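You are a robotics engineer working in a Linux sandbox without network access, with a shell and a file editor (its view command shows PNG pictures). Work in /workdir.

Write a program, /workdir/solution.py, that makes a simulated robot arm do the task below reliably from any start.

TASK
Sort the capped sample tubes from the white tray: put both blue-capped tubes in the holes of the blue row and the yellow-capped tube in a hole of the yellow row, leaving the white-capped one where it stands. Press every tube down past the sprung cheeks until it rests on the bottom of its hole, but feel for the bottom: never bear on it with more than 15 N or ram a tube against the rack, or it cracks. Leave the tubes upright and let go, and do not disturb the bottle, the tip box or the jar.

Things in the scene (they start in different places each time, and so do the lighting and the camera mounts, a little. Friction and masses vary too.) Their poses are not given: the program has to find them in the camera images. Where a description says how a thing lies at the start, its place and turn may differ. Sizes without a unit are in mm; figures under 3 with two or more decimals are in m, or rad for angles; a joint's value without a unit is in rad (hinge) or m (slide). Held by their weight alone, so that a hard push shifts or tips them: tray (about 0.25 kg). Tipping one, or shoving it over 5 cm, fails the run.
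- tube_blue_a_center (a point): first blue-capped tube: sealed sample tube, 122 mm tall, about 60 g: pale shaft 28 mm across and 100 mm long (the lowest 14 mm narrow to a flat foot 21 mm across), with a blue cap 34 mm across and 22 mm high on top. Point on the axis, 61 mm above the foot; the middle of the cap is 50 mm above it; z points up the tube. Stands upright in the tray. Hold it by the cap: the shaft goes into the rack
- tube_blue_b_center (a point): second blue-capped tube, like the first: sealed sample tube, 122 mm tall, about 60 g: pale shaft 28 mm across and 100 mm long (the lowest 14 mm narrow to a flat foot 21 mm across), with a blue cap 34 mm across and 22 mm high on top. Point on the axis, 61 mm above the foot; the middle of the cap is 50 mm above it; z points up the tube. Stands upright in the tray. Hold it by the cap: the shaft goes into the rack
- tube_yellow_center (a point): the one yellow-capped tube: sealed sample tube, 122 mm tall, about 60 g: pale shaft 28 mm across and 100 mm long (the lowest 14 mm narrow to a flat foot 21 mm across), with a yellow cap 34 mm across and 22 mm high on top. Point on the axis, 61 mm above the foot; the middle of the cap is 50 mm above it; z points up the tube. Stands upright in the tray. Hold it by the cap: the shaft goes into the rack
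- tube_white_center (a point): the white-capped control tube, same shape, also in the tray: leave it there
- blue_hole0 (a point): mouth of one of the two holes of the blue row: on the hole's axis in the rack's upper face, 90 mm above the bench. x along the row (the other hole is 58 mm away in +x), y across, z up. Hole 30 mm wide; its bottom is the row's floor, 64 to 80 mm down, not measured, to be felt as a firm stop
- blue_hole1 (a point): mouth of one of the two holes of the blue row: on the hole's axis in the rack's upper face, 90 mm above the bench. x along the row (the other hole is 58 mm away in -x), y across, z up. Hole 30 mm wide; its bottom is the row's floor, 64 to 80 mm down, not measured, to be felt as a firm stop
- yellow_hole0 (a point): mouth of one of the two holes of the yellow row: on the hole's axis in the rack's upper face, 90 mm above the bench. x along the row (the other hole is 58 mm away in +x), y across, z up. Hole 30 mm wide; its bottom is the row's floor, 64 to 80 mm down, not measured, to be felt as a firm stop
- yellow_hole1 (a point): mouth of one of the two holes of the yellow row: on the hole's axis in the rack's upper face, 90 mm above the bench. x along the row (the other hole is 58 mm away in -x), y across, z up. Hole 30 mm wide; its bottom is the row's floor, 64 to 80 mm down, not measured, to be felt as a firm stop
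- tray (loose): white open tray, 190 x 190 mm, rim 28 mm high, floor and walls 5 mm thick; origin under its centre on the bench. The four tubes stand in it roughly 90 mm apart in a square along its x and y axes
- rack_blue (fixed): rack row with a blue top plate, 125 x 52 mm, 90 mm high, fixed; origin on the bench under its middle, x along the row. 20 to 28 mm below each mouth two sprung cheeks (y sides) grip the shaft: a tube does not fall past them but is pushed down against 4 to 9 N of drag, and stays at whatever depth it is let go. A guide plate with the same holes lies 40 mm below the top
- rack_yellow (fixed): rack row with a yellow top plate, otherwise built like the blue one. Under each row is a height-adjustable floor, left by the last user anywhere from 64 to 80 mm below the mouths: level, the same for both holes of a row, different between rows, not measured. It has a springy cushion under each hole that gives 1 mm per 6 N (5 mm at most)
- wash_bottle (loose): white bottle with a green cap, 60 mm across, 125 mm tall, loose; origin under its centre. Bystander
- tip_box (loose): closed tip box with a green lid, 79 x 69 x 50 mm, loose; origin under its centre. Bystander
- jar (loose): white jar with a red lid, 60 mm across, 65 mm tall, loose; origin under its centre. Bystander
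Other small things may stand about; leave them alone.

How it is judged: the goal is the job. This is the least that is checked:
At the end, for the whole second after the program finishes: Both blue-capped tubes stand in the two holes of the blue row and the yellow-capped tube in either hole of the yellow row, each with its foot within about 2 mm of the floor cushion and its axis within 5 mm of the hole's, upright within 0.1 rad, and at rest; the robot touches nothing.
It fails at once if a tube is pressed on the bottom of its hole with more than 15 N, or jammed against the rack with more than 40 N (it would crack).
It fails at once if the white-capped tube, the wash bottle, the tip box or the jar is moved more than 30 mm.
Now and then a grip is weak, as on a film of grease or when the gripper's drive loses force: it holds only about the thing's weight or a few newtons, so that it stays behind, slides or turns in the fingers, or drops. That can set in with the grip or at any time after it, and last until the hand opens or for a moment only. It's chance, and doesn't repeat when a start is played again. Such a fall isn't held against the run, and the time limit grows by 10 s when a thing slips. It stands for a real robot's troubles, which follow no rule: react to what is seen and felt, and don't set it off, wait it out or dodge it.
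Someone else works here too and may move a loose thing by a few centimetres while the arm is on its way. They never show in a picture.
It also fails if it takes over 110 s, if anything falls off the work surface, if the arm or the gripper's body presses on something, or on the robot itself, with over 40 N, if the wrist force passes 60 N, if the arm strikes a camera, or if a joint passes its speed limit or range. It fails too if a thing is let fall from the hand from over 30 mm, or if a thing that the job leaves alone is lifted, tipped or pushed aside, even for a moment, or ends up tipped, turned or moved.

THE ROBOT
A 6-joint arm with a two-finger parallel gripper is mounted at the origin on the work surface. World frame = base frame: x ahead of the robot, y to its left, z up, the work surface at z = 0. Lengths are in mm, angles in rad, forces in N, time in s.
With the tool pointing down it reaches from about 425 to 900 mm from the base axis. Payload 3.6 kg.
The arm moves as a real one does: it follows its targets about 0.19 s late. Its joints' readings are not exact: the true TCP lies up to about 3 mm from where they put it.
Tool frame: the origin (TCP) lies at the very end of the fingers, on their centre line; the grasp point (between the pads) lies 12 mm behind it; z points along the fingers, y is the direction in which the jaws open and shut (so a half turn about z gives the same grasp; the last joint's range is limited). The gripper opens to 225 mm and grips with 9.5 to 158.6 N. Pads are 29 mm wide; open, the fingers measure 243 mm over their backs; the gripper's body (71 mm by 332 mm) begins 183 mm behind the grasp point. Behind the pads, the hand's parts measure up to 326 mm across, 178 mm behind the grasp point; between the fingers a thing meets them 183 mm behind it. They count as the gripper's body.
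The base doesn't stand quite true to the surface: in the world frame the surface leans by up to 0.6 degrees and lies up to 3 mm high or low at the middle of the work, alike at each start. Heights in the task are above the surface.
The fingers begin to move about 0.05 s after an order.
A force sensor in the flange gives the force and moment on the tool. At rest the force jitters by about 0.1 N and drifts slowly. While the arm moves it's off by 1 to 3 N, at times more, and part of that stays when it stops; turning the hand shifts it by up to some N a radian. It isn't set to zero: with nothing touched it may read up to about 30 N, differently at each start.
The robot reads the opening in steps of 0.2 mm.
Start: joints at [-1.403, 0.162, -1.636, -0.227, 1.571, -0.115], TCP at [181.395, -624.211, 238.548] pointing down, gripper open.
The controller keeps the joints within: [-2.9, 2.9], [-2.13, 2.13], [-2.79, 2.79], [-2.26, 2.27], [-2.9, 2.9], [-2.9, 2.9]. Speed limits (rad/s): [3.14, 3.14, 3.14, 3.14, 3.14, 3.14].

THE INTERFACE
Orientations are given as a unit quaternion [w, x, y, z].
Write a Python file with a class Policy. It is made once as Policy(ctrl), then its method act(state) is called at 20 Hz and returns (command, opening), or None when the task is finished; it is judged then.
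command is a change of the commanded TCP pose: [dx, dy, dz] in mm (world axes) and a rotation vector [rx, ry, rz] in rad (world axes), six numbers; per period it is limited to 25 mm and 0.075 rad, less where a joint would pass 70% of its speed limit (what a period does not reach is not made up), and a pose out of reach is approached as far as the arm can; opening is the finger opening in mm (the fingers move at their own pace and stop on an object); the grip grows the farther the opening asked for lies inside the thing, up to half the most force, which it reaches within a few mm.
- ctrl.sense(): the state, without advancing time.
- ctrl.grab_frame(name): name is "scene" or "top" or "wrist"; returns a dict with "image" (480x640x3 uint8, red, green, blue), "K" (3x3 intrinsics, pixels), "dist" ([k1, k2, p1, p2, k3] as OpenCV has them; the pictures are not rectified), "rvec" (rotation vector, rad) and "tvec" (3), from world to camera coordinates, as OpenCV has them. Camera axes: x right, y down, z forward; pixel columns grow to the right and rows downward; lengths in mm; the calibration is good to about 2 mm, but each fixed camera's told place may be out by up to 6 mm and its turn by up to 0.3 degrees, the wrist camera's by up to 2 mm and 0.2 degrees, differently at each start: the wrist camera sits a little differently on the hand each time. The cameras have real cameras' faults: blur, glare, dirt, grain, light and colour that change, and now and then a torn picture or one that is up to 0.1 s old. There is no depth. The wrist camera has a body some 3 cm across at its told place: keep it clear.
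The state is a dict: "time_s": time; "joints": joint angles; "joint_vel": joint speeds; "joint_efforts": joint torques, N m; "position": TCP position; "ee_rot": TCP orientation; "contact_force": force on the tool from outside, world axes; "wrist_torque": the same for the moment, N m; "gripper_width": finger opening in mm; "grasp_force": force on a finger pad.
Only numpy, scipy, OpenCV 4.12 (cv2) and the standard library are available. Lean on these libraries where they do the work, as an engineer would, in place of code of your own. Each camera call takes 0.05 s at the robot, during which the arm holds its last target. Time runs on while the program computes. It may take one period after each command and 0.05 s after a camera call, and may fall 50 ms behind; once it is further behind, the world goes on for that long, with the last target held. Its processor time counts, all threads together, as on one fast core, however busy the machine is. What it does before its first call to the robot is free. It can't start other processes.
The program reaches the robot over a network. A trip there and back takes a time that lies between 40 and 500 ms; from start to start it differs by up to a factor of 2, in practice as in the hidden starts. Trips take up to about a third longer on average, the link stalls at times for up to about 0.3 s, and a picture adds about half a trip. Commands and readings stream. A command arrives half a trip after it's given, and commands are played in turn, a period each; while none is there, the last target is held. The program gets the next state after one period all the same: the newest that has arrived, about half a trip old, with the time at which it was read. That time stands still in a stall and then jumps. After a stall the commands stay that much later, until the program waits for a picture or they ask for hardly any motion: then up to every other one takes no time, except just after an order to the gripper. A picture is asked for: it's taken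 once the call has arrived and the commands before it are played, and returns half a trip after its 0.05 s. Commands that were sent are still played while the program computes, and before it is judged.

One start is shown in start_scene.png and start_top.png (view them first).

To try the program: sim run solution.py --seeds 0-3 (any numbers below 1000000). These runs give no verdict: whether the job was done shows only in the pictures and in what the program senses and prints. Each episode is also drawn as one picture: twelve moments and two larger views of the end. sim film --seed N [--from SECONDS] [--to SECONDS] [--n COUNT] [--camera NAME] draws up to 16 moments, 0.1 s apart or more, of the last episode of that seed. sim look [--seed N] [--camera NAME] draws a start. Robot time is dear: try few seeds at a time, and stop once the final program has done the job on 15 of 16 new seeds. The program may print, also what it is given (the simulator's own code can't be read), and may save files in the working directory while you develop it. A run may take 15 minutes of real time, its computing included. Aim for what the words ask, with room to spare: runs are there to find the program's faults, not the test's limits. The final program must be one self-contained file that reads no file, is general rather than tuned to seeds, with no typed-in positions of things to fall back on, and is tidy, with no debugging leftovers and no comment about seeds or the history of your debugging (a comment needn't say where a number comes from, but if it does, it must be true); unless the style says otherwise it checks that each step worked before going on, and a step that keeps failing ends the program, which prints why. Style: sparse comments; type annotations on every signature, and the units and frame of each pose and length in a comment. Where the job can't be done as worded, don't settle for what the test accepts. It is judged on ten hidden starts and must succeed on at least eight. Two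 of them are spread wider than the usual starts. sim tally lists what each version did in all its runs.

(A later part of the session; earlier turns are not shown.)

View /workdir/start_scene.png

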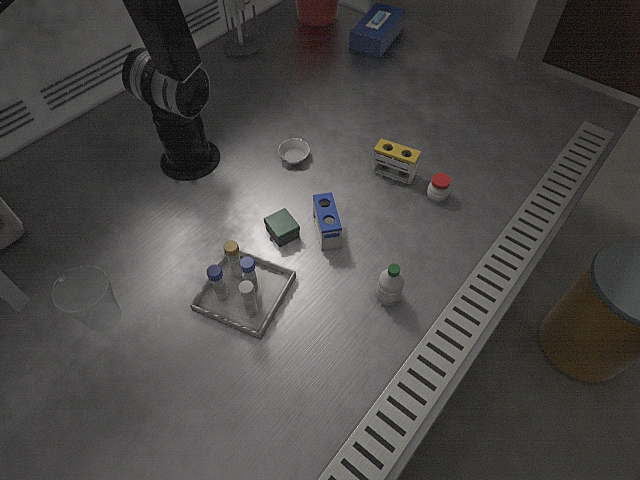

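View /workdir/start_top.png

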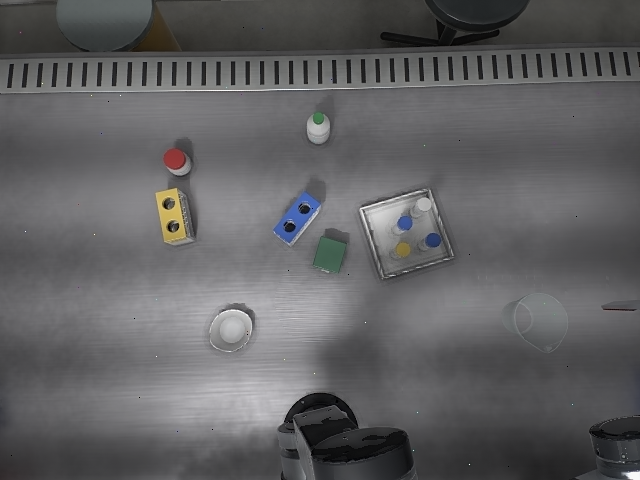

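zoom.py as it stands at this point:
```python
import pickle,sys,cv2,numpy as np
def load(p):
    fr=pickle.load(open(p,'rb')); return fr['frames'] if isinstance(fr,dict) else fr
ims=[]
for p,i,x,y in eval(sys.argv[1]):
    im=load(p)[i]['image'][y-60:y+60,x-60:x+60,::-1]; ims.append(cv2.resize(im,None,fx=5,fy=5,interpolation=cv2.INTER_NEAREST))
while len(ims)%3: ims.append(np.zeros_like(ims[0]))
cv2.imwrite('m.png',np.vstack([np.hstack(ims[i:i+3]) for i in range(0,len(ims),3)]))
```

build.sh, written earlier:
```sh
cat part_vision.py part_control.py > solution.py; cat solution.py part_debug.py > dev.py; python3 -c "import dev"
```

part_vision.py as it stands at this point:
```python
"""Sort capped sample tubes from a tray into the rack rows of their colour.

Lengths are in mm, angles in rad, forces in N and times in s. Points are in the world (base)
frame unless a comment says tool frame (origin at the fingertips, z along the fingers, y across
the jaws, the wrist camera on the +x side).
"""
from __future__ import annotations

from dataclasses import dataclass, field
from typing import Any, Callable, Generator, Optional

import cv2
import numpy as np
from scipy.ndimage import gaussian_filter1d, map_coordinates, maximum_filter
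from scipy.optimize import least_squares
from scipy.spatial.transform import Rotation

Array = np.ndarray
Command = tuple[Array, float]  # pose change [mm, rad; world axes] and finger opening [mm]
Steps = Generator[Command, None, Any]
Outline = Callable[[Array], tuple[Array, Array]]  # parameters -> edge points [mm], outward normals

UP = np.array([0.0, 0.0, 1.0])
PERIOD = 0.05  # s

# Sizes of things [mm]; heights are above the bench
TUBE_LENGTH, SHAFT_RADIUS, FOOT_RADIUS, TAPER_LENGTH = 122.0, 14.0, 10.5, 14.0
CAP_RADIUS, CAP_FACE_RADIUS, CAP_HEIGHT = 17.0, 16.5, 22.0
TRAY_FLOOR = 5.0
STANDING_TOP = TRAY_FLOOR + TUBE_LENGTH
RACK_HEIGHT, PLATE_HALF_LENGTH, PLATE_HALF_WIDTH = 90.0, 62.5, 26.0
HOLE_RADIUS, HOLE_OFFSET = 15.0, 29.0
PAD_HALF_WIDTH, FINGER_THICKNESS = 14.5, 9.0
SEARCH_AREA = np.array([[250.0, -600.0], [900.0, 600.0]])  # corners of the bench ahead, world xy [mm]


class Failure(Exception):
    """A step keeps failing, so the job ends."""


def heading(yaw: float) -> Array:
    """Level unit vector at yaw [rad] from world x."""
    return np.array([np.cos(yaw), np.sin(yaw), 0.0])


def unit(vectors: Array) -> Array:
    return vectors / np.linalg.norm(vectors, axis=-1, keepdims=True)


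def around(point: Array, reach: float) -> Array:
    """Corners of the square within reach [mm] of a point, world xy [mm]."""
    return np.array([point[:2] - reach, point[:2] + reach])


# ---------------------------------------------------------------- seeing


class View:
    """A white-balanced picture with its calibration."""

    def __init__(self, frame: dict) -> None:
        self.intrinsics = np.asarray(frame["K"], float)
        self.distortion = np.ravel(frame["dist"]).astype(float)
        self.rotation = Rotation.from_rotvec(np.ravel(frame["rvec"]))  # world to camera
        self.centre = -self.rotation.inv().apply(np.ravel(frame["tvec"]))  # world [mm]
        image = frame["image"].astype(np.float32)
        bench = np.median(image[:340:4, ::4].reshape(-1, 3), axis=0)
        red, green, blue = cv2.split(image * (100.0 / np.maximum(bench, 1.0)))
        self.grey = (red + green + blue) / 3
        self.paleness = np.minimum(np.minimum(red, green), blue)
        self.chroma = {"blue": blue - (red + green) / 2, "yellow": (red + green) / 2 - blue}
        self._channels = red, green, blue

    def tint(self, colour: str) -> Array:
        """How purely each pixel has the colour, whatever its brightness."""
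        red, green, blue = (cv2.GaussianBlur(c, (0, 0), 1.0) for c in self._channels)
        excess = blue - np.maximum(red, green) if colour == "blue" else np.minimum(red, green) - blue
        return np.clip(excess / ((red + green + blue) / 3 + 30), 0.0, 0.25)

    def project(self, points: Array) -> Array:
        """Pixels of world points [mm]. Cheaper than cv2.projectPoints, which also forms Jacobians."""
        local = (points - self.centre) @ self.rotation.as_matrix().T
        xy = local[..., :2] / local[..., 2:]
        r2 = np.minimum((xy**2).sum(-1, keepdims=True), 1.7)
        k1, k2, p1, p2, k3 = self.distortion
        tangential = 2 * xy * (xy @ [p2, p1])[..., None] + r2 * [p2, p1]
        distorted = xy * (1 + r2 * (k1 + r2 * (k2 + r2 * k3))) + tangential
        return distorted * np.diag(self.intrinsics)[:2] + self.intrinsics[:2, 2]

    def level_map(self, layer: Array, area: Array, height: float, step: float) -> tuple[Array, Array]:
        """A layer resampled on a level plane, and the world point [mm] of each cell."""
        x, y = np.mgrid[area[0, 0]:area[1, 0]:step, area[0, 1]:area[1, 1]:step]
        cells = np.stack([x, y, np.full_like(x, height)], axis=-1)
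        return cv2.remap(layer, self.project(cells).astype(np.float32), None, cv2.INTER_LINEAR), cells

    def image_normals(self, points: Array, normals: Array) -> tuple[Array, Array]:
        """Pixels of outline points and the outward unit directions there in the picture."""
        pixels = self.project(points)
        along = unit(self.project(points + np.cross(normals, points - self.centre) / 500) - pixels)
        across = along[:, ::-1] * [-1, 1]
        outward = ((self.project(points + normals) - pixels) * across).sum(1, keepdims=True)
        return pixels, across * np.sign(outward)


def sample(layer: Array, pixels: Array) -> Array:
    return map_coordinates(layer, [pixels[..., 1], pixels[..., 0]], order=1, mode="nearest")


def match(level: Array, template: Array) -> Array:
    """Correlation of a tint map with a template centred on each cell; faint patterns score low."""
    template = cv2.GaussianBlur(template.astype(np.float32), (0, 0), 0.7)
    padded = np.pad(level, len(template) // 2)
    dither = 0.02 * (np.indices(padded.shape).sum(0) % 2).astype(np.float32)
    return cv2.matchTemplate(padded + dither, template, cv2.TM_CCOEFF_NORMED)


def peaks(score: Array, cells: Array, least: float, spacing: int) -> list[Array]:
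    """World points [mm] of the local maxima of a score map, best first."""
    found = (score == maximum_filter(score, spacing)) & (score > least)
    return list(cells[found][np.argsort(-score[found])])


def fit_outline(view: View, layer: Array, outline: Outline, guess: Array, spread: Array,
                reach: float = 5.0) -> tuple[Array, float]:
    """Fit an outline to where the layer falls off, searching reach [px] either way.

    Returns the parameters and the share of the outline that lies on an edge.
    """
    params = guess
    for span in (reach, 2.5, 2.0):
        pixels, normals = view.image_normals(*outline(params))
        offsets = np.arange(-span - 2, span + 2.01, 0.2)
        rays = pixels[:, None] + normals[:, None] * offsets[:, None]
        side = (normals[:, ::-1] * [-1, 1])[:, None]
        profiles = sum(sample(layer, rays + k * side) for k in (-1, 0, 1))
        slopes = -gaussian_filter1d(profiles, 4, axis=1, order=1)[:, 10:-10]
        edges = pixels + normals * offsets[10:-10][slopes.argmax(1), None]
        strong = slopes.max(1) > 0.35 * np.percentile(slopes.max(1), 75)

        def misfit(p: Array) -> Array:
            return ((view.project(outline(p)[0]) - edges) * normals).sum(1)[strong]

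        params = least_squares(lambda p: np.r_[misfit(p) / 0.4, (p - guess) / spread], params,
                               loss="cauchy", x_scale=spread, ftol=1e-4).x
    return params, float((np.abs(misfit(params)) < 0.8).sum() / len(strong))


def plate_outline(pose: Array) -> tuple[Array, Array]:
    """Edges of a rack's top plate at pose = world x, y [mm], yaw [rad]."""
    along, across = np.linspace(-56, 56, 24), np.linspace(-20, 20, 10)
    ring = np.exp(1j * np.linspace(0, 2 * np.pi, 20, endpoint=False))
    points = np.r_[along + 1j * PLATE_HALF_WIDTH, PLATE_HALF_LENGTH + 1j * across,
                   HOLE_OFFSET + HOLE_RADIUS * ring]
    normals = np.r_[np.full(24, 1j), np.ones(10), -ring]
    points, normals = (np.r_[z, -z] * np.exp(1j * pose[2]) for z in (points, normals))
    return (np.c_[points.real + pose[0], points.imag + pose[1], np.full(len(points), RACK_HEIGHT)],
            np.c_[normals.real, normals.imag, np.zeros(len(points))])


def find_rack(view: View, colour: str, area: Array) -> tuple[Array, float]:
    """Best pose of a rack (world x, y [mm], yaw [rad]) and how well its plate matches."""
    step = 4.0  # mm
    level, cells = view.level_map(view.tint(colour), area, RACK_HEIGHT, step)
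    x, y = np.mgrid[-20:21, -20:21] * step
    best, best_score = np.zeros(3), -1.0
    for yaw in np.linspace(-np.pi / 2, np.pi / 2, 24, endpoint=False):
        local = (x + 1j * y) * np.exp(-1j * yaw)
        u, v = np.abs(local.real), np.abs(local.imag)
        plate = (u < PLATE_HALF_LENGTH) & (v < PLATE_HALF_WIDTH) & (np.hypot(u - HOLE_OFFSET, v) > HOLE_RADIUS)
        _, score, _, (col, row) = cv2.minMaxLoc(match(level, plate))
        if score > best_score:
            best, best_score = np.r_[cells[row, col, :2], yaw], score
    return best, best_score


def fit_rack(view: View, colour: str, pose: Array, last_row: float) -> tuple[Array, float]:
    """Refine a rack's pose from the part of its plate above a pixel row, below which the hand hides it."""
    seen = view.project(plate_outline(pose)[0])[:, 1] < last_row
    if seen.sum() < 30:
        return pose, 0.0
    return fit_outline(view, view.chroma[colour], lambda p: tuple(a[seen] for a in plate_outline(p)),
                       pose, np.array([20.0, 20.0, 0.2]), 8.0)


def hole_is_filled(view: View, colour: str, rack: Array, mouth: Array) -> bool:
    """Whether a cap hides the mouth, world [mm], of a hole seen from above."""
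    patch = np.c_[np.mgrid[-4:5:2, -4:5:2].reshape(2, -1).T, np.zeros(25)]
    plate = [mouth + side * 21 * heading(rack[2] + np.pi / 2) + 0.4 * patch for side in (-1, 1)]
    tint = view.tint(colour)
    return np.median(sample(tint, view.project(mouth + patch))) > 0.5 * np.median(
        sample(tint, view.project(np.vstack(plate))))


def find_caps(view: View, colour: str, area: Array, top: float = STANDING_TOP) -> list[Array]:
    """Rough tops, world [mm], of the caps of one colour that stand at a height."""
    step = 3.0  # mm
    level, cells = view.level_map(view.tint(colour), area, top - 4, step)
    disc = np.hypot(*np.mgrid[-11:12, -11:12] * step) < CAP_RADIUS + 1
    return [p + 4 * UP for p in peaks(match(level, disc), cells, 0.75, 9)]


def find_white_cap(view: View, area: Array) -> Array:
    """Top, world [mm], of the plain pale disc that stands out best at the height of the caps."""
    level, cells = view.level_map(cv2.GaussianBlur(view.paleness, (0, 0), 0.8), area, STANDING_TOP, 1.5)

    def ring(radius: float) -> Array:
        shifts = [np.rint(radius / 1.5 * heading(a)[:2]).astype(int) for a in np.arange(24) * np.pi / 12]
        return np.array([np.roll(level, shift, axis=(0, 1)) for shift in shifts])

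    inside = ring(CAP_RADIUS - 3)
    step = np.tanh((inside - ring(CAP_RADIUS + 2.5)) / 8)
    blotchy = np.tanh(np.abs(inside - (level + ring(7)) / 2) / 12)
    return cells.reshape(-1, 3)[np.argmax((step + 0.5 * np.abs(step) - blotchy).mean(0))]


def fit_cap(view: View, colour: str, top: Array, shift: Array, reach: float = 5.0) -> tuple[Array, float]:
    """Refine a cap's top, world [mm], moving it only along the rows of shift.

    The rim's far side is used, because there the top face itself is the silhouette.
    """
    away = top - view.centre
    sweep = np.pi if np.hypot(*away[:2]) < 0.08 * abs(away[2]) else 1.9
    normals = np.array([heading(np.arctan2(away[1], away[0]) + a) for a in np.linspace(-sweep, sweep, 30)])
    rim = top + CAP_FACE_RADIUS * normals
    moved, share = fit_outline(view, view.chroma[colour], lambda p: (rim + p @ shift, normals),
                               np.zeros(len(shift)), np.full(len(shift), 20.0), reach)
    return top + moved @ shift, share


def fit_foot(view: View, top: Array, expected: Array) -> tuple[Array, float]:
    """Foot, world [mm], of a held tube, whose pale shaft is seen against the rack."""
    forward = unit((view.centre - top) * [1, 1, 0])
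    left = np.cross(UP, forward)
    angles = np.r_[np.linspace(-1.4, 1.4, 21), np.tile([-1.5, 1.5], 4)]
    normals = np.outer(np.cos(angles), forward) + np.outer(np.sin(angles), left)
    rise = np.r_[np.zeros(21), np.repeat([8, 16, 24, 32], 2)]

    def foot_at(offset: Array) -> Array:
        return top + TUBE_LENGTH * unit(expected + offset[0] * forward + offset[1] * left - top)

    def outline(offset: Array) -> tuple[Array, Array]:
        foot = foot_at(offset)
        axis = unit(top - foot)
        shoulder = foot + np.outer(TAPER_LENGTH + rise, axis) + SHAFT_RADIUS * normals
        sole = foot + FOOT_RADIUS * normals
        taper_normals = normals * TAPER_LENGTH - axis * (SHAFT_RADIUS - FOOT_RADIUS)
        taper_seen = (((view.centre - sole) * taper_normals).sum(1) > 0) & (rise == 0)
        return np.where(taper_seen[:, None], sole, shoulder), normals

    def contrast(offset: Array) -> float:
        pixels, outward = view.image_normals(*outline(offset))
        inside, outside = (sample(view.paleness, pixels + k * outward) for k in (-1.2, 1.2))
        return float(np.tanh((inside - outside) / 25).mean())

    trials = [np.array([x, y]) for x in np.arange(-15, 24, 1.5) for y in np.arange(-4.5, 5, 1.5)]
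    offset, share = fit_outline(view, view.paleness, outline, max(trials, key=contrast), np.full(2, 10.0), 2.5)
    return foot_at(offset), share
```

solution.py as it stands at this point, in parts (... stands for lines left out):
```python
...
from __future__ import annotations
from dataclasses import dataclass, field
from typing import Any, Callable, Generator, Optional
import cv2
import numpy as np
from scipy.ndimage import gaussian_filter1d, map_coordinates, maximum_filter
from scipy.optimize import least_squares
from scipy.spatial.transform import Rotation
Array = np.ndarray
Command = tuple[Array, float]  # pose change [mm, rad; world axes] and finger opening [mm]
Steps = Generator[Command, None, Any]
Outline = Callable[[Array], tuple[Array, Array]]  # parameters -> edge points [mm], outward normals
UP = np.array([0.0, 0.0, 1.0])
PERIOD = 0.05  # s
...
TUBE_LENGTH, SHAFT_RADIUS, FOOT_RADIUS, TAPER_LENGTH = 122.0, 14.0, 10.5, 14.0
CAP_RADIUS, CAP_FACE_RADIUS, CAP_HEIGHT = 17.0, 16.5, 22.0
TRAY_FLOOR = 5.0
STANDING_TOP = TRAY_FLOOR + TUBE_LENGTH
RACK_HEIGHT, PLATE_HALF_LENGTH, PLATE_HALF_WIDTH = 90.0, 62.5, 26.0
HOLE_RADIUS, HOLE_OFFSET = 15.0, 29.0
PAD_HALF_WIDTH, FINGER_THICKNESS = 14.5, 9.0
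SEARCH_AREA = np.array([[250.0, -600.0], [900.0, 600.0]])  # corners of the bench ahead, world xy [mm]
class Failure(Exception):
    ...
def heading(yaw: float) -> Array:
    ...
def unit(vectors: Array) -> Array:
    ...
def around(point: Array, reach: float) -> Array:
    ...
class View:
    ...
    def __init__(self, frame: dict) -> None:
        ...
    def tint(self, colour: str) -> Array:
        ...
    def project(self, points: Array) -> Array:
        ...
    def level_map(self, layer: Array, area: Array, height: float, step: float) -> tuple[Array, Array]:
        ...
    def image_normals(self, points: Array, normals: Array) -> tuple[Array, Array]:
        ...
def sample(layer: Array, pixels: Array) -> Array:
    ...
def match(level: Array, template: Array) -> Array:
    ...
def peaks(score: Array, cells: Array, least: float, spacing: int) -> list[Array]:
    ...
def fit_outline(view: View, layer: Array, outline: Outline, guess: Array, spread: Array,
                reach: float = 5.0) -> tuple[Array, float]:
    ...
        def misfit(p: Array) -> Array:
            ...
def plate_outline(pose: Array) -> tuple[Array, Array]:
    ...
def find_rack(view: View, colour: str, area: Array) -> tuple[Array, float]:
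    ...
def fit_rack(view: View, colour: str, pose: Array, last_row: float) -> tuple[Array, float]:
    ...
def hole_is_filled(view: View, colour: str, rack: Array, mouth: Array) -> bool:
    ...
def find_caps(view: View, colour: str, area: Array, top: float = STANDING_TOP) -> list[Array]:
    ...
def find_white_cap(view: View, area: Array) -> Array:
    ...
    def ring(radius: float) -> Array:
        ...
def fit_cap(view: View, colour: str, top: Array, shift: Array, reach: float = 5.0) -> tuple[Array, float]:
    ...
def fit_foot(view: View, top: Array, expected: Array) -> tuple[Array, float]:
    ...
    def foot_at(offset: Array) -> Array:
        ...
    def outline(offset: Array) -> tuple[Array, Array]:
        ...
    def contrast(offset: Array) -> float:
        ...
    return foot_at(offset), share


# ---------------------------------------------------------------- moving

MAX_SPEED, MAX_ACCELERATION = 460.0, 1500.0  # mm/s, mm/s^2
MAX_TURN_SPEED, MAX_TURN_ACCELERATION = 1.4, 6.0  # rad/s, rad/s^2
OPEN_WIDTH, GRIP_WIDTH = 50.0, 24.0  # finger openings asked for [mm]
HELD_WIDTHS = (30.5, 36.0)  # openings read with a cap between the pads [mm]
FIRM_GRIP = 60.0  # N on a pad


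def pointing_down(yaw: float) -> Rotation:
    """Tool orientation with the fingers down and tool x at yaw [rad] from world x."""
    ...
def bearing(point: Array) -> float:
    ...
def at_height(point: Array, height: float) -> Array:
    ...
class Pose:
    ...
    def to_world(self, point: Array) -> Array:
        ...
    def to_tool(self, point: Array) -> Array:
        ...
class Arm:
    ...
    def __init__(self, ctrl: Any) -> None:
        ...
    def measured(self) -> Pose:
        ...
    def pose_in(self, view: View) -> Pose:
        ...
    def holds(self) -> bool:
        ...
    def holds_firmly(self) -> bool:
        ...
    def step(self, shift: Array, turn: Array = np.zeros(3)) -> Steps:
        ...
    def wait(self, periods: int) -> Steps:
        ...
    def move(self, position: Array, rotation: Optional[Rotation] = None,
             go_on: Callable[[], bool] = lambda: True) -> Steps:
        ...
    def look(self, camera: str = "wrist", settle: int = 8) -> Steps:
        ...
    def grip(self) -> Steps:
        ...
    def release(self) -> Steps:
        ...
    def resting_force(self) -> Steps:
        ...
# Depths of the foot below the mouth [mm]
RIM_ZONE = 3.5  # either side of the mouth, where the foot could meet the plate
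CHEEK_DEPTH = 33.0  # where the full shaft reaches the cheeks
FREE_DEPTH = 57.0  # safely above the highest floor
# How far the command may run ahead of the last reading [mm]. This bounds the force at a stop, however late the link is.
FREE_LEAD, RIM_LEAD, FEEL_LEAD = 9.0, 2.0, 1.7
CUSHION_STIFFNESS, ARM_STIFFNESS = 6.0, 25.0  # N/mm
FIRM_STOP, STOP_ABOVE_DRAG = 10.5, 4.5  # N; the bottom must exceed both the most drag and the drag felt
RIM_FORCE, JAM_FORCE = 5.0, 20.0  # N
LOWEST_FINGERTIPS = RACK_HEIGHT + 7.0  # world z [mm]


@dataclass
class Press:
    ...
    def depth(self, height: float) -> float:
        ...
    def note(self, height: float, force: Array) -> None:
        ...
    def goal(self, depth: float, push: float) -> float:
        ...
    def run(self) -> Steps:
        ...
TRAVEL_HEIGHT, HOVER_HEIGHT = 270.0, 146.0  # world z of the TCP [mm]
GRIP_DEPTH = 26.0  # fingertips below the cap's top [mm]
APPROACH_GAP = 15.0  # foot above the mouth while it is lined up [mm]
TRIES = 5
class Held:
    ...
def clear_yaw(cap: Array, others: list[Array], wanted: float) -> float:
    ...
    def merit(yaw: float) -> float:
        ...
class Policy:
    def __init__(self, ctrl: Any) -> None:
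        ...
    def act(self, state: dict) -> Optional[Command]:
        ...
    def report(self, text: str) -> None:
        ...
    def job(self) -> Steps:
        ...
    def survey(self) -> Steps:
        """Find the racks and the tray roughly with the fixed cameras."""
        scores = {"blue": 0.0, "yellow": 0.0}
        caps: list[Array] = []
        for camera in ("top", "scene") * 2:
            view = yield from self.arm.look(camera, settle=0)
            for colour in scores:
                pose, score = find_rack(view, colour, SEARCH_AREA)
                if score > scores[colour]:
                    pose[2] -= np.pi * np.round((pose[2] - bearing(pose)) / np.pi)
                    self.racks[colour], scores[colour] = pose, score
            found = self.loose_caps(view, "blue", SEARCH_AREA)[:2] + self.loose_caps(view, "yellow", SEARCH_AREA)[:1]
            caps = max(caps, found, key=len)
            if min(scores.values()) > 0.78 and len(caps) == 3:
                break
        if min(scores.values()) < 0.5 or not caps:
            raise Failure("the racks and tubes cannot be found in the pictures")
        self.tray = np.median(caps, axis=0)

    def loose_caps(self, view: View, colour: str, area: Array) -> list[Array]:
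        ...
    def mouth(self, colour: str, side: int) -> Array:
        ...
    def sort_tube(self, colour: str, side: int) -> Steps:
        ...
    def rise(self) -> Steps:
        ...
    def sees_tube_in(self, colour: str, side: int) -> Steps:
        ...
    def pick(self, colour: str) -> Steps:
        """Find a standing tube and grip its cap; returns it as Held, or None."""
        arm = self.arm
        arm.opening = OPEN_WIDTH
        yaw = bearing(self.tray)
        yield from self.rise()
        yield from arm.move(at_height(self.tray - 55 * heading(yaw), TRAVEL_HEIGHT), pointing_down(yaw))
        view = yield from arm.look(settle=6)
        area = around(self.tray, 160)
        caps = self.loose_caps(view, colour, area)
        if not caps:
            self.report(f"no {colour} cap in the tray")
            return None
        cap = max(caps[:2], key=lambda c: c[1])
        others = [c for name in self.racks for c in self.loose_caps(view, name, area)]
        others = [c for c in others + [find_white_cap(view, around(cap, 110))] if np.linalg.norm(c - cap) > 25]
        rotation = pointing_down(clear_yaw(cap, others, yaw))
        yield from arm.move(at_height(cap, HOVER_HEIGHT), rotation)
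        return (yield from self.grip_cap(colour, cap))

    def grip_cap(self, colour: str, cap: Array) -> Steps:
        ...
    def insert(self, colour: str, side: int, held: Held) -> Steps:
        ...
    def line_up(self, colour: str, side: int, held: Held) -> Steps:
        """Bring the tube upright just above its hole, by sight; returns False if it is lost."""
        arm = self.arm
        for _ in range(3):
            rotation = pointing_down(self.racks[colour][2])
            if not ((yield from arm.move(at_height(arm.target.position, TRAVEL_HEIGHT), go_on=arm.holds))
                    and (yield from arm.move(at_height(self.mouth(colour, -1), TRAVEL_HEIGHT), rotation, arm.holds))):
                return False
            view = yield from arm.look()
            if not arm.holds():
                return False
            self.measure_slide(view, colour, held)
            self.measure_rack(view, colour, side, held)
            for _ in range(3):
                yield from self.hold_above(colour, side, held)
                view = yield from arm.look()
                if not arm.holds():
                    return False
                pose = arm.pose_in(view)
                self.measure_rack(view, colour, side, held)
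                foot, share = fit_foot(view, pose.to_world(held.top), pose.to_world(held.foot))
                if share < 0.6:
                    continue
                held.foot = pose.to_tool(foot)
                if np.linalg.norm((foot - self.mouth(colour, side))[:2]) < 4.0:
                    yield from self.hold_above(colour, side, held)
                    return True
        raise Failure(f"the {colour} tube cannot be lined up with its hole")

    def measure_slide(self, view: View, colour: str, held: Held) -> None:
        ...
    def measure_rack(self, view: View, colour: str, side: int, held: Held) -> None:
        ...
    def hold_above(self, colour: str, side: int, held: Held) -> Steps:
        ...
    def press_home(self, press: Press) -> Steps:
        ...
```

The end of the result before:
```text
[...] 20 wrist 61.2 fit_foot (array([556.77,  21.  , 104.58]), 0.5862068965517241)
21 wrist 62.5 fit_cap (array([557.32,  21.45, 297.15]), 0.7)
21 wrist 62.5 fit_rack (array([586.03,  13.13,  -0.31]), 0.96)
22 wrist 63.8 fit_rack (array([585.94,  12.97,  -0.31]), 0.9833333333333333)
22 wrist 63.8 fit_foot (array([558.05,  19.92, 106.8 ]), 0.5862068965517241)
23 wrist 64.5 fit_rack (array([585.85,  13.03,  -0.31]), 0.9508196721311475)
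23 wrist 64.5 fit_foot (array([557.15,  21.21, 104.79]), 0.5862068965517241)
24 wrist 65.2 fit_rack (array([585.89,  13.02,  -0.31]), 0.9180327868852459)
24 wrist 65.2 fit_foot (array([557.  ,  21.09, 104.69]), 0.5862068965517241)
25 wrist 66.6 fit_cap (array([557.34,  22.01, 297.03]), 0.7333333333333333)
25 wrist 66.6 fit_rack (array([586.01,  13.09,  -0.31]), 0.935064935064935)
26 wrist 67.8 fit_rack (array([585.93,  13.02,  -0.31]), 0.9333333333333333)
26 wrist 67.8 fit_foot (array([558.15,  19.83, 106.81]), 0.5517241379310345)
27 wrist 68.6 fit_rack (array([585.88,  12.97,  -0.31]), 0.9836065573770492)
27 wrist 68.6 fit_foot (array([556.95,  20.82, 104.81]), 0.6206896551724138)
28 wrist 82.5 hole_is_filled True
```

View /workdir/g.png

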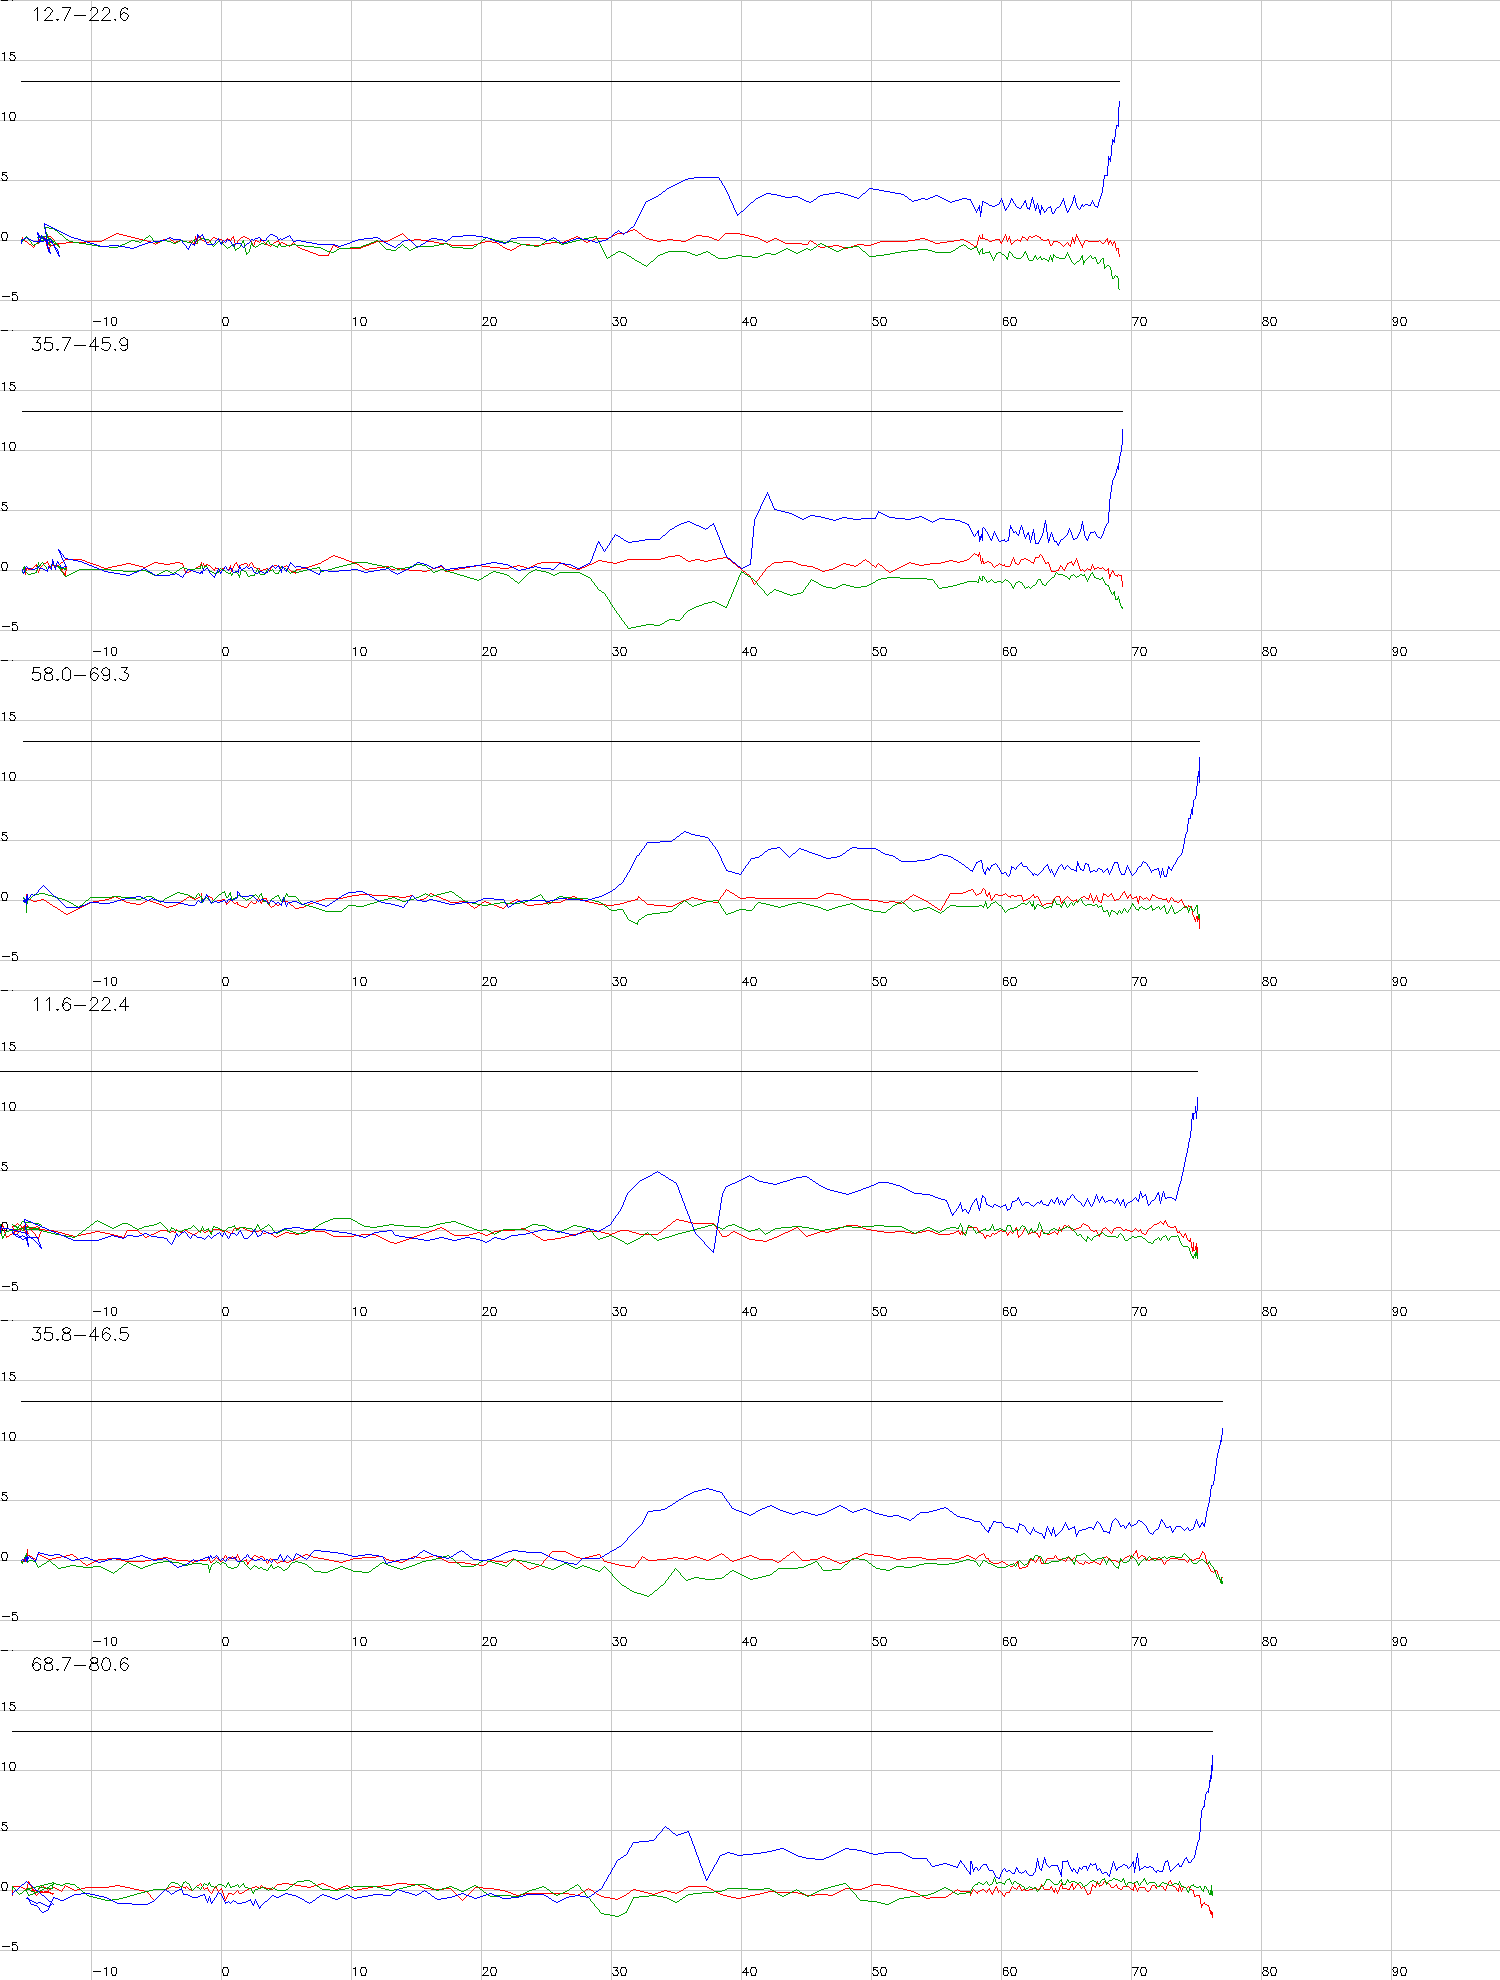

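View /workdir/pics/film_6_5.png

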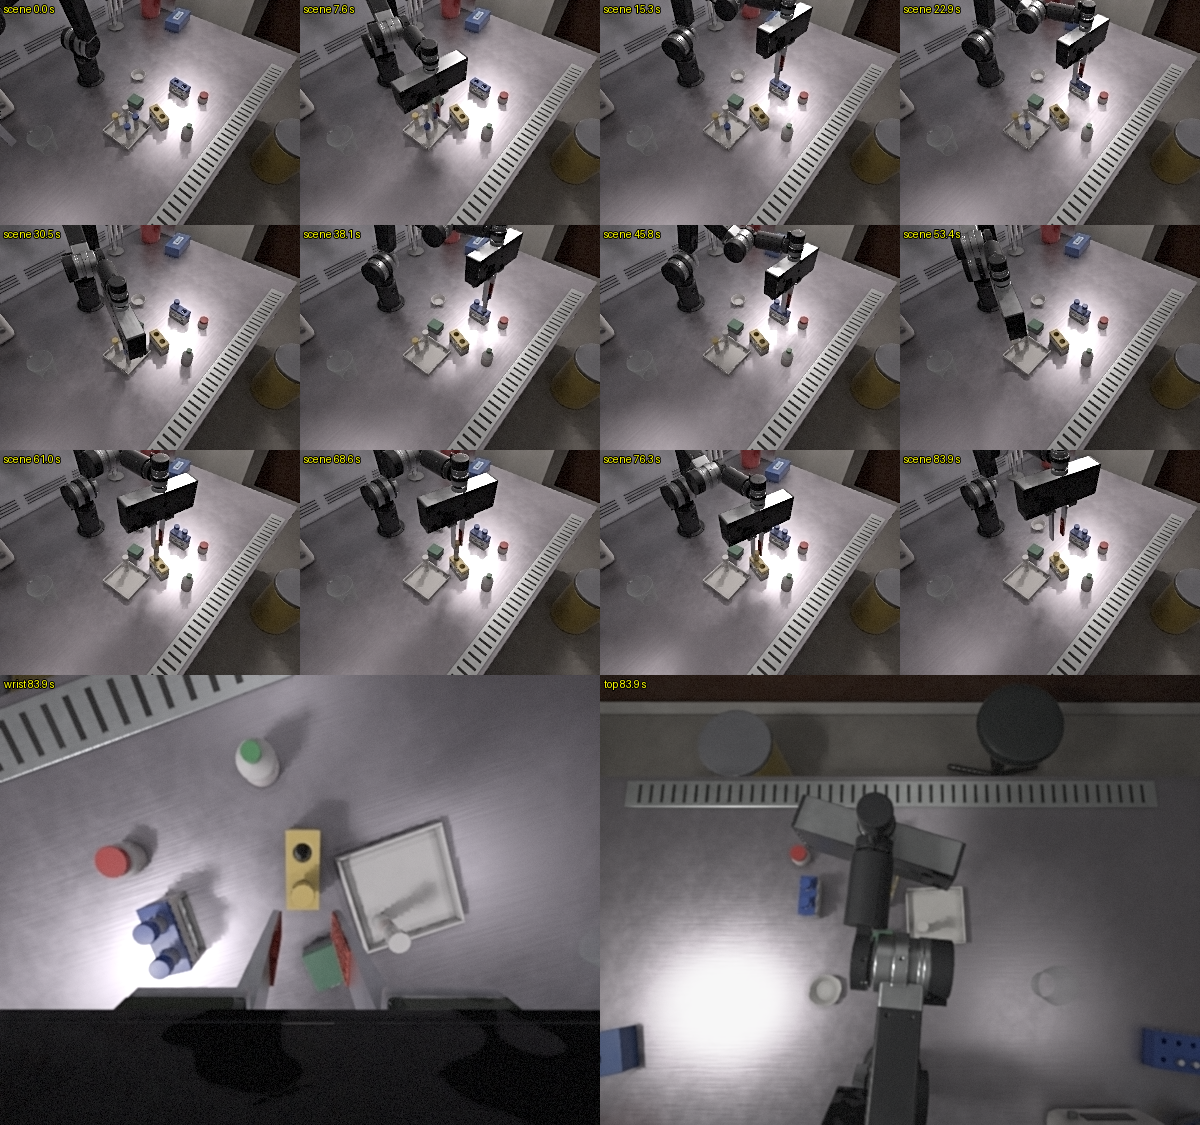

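```bash
cd /workdir; python3 zoom.py "[('d/r_219668_250.pkl',i,325,y) for i,y in ((6,240),(12,240),(19,240),(17,240),(2,190),(8,190),(14,190),(16,240))]"
```

View /workdir/m.png

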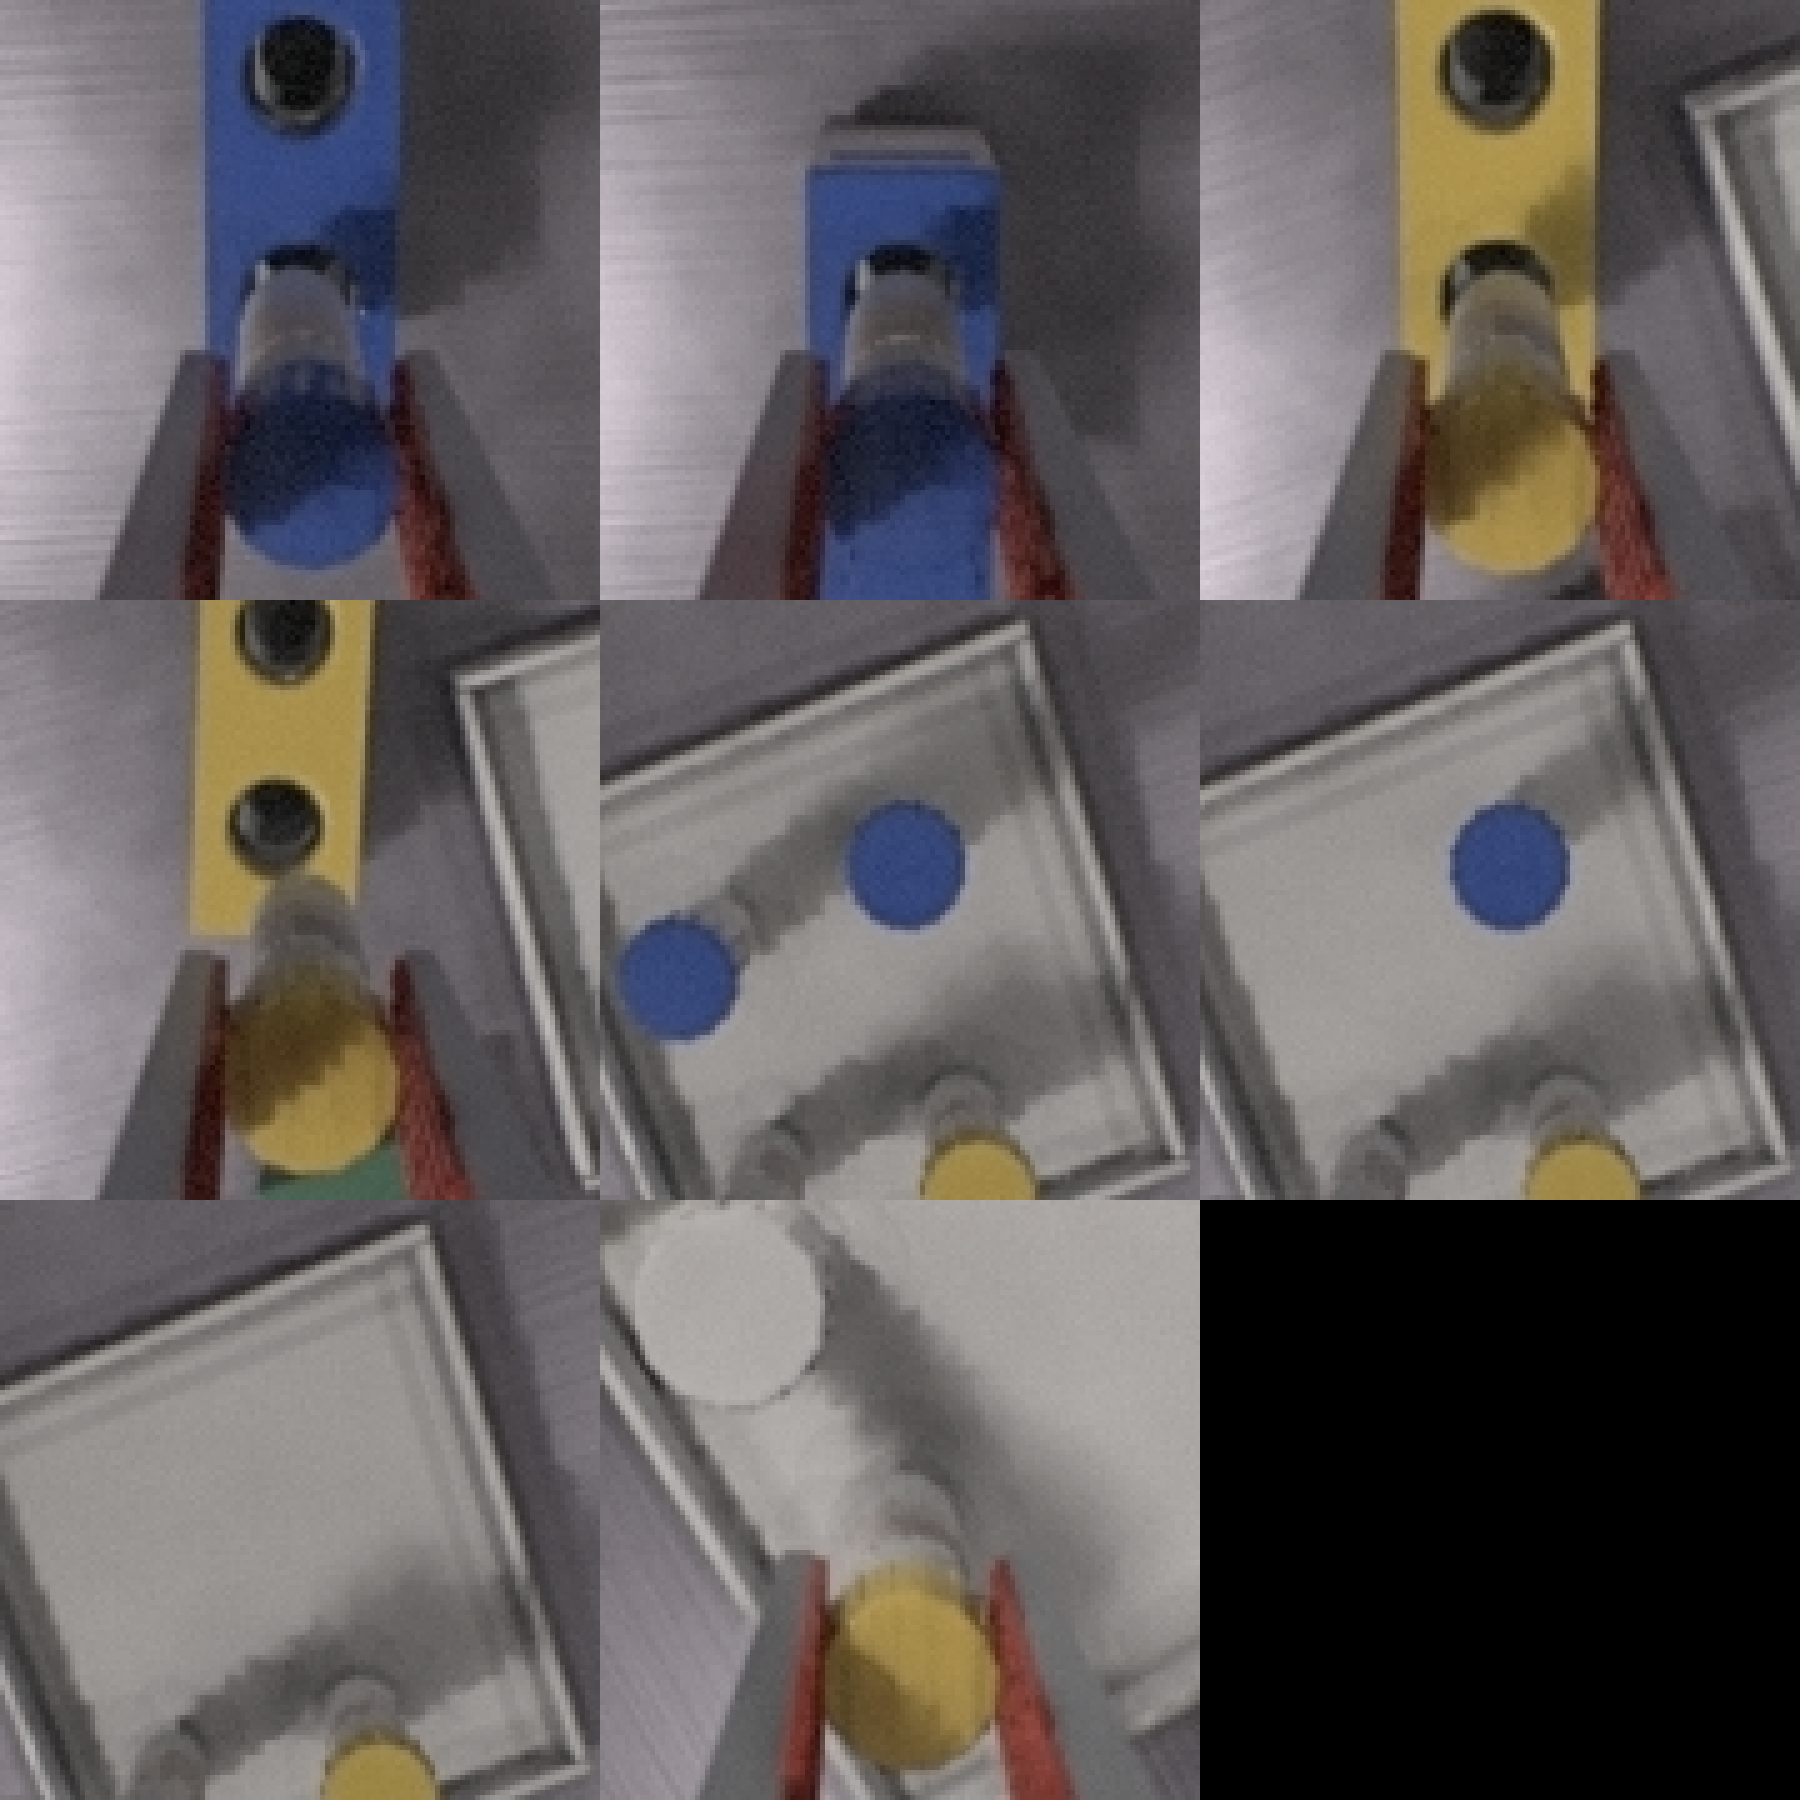

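```bash
cd /workdir; python3 - <<'E'
s=open('part_vision.py').read()
s=s.replace("def fit_foot(view: View, top","def fit_foot(view: View, colour: str, top")
s=s.replace("    forward = unit((view.centre - top) * [1, 1, 0])","    shaft = np.maximum(view.paleness - 0.7 * np.maximum(view.chroma[colour], 0), 10)\n    forward = unit((view.centre - top) * [1, 1, 0])")
s=s.replace("sample(view.paleness, pixels + k","sample(shaft, pixels + k").replace("fit_outline(view, view.paleness, outline","fit_outline(view, shaft, outline")
s=s.replace("np.r_[np.linspace(-1.4, 1.4, 21), np.tile([-1.5, 1.5], 4)]","np.r_[np.linspace(-1.4, 1.4, 17), np.tile([-1.5, 1.5], 4)]").replace("np.zeros(21), np.repeat","np.zeros(17), np.repeat")
open('part_vision.py','w').write(s)
s=open('part_control.py').read()
s=s.replace("fit_foot(view, pose","fit_foot(view, colour, pose").replace("FIRM_STOP, STOP_ABOVE_DRAG = 10.5","FIRM_STOP, STOP_ABOVE_DRAG = 9.5")
s=s.replace("""        arm.opening = OPEN_WIDTH
        yaw = bearing(self.tray)
        yield from self.rise()
        yield from arm.move(at_height(self.tray - 55 * heading(yaw), TRAVEL_HEIGHT), pointing_down(yaw))
        view = yield from arm.look(settle=6)
""","""        yaw = bearing(self.tray)
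        yield from self.rise()
        arm.opening = VIEW_WIDTH
        yield from arm.move(at_height(self.tray - 30 * heading(yaw), TRAVEL_HEIGHT), pointing_down(yaw))
        view = yield from arm.look(settle=6)
        arm.opening = OPEN_WIDTH
""").replace("OPEN_WIDTH, GRIP_WIDTH = 50.0, 24.0","VIEW_WIDTH, OPEN_WIDTH, GRIP_WIDTH = 160.0, 50.0, 24.0").replace("np.median(caps, axis=0)","np.mean(caps, axis=0)").replace("if share < 0.6:\n                    continue","if share < 0.5:\n                    continue")
open('part_control.py','w').write(s)
E
sh build.sh; cat > t3.py <<'E'
from solution import *
import pickle,sys
np.set_printoptions(precision=2,suppress=True,linewidth=200)
for fn in sys.argv[1:]:
    D=pickle.load(open(fn,'rb'))
    for i,n,r in D['notes']:
        if n=='fit_foot':
            v=View(D['frames'][i]); rot=v.rotation.inv()*Rotation.from_matrix(np.array([[-0.002,-0.973,-0.231],[1,-0.002,0],[-0.001,-0.231,0.973]]).T)
            P=v.centre-rot.apply([95.49,-4.67,-292.86]); top=P+rot.apply([0,1.3,-26]); px=v.project(r[0]+[0,0,-15]).astype(int)
            col=max(('blue','yellow'),key=lambda c:v.tint(c)[255:275,315:335].mean())
            print(fn,i,col,r,fit_foot(v,col,top,top-122*UP))
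E
python3 t3.py d/r_*.pkl; sim run dev.py --seeds 6-11
```

```text
d/r_219668_1330.pkl 6 blue (array([388.82, 325.9 , 106.29]), 0.9655172413793104) (array([389.  , 325.75, 107.1 ]), 0.96)
d/r_219668_1330.pkl 12 blue (array([446.34, 335.55, 106.18]), 0.9655172413793104) (array([446.32, 335.46, 106.28]), 0.96)
d/r_219668_1330.pkl 18 yellow (array([482.26, 191.67, 105.99]), 1.0) (array([482.36, 191.79, 105.97]), 1.0)
d/r_219668_250.pkl 6 blue (array([516.6 , 271.78, 106.06]), 0.8275862068965517) (array([516.8 , 271.5 , 106.84]), 0.76)
d/r_219668_250.pkl 12 blue (array([573.28, 267.45, 106.1 ]), 0.7241379310344828) (array([573.33, 267.09, 106.25]), 0.84)
d/r_219668_250.pkl 18 yellow (array([558.28,  20.82, 106.11]), 0.5862068965517241) (array([558.38,  20.58, 106.01]), 0.56)
d/r_219668_250.pkl 19 yellow (array([556.99,  21.02, 104.68]), 0.5862068965517241) (array([557.5 ,  21.74, 104.57]), 0.6)
d/r_219668_250.pkl 20 yellow (array([556.77,  21.  , 104.58]), 0.5862068965517241) (array([557.38,  21.84, 104.46]), 0.6)
d/r_219668_250.pkl 22 yellow (array([558.05,  19.92, 106.8 ]), 0.5862068965517241) (array([558.13,  19.93, 106.69]), 0.52)
d/r_219668_250.pkl 23 yellow (array([557.15,  21.21, 104.79]), 0.5862068965517241) (array([557.35,  21.63, 104.68]), 0.68)
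d/r_219668_250.pkl 24 yellow (array([557.  ,  21.09, 104.69]), 0.5862068965517241) (array([557.41,  21.85, 104.58]), 0.6)
d/r_219668_250.pkl 26 yellow (array([558.15,  19.83, 106.81]), 0.5517241379310345) (array([558.24,  19.86, 106.7 ]), 0.64)
d/r_219668_250.pkl 27 yellow (array([556.95,  20.82, 104.81]), 0.6206896551724138) (array([557.18,  21.29, 104.7 ]), 0.68)
seed 6: ran (74.73 s, 0.28 s of it while the program computed)
  peaks (forces smoothed over 0.04 s; joint_speed as a share of its limit): {'wrist_N': 17.29, 'joint_speed': 0.44}
  printed:
     24.4 s  bottom felt 77.0 mm down, drag 2.8 N
     26.4 s  blue tube seated
     48.7 s  bottom felt 77.3 mm down, drag 3.0 N
     50.7 s  blue tube seated
     71.4 s  bottom felt 69.1 mm down, drag 3.3 N
     73.3 s  yellow tube seated
     73.3 s  all three tubes are seated
    /workdir/d/r_219830_578.pkl
seed 7: ran (73.51 s, 0.28 s of it while the program computed)
  peaks (forces smoothed over 0.04 s; joint_speed as a share of its limit): {'wrist_N': 12.37, 'joint_speed': 0.35}
  printed:
     23.0 s  bottom felt 82.2 mm down, drag 2.4 N
     24.9 s  blue tube seated
     45.9 s  bottom felt 82.8 mm down, drag 2.0 N
     47.8 s  blue tube seated
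     52.6 s  poor grip (3 N), gripping again
     70.1 s  bottom felt 78.4 mm down, drag 2.8 N
     72.0 s  yellow tube seated
     72.0 s  all three tubes are seated
    /workdir/d/r_219831_314.pkl
seed 8: ran (76.19 s, 0.21 s of it while the program computed)
  peaks (forces smoothed over 0.04 s; joint_speed as a share of its limit): {'wrist_N': 13.27, 'joint_speed': 0.41}
  printed:
     23.9 s  bottom felt 82.2 mm down, drag 2.5 N
     25.8 s  blue tube seated
     32.6 s  poor grip (16 N), gripping again
     51.1 s  bottom felt 82.5 mm down, drag 3.6 N
     52.9 s  blue tube seated
     73.0 s  bottom felt 76.0 mm down, drag 2.5 N
     74.8 s  yellow tube seated
     74.8 s  all three tubes are seated
    /workdir/d/r_219831_26.pkl
seed 9: ran (67.79 s, 0.28 s of it while the program computed)
  peaks (forces smoothed over 0.04 s; joint_speed as a share of its limit): {'wrist_N': 13.09, 'joint_speed': 0.4}
  printed:
     21.0 s  bottom felt 71.9 mm down, drag 3.0 N
     22.8 s  blue tube seated
     32.9 s  the tube has slid 7 mm in the fingers
     43.6 s  bottom felt 72.6 mm down, drag 3.0 N
     45.3 s  blue tube seated
     64.6 s  bottom felt 68.2 mm down, drag 3.3 N
     66.4 s  yellow tube seated
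     66.4 s  all three tubes are seated
    /workdir/d/r_219831_581.pkl
seed 10: stopped at 31.67 s: the force at the wrist passed 60 N (31.67 s, 0.16 s of it while the program computed)
  peaks (forces smoothed over 0.04 s; joint_speed as a share of its limit): {'wrist_N': 60.18, 'joint_speed': 0.34}
  printed:
     19.7 s  bottom felt 69.4 mm down, drag 2.1 N
     21.5 s  blue tube seated
seed 11: ran (79.18 s, 0.26 s of it while the program computed)
  peaks (forces smoothed over 0.04 s; joint_speed as a share of its limit): {'wrist_N': 13.04, 'joint_speed': 0.36}
  printed:
     24.7 s  bottom felt 84.3 mm down, drag 2.0 N
     26.5 s  blue tube seated
     50.6 s  bottom felt 84.4 mm down, drag 2.6 N
     52.4 s  blue tube seated
     68.0 s  the cap slides in the fingers, gripping again
     69.4 s  the cap slides in the fingers, gripping again
     76.0 s  bottom felt 71.5 mm down, drag 2.7 N
     77.8 s  yellow tube seated
     77.8 s  all three tubes are seated
    /workdir/d/r_219903_877.pkl
seed 6 drawn, picture: /workdir/pics/film_12_6.png
seed 7 drawn, picture: /workdir/pics/film_12_7.png
seed 8 drawn, picture: /workdir/pics/film_12_8.png
seed 9 drawn, picture: /workdir/pics/film_12_9.png
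seed 10 drawn, picture: /workdir/pics/film_12_10.png
seed 11 drawn, picture: /workdir/pics/film_12_11.png
6 run
```

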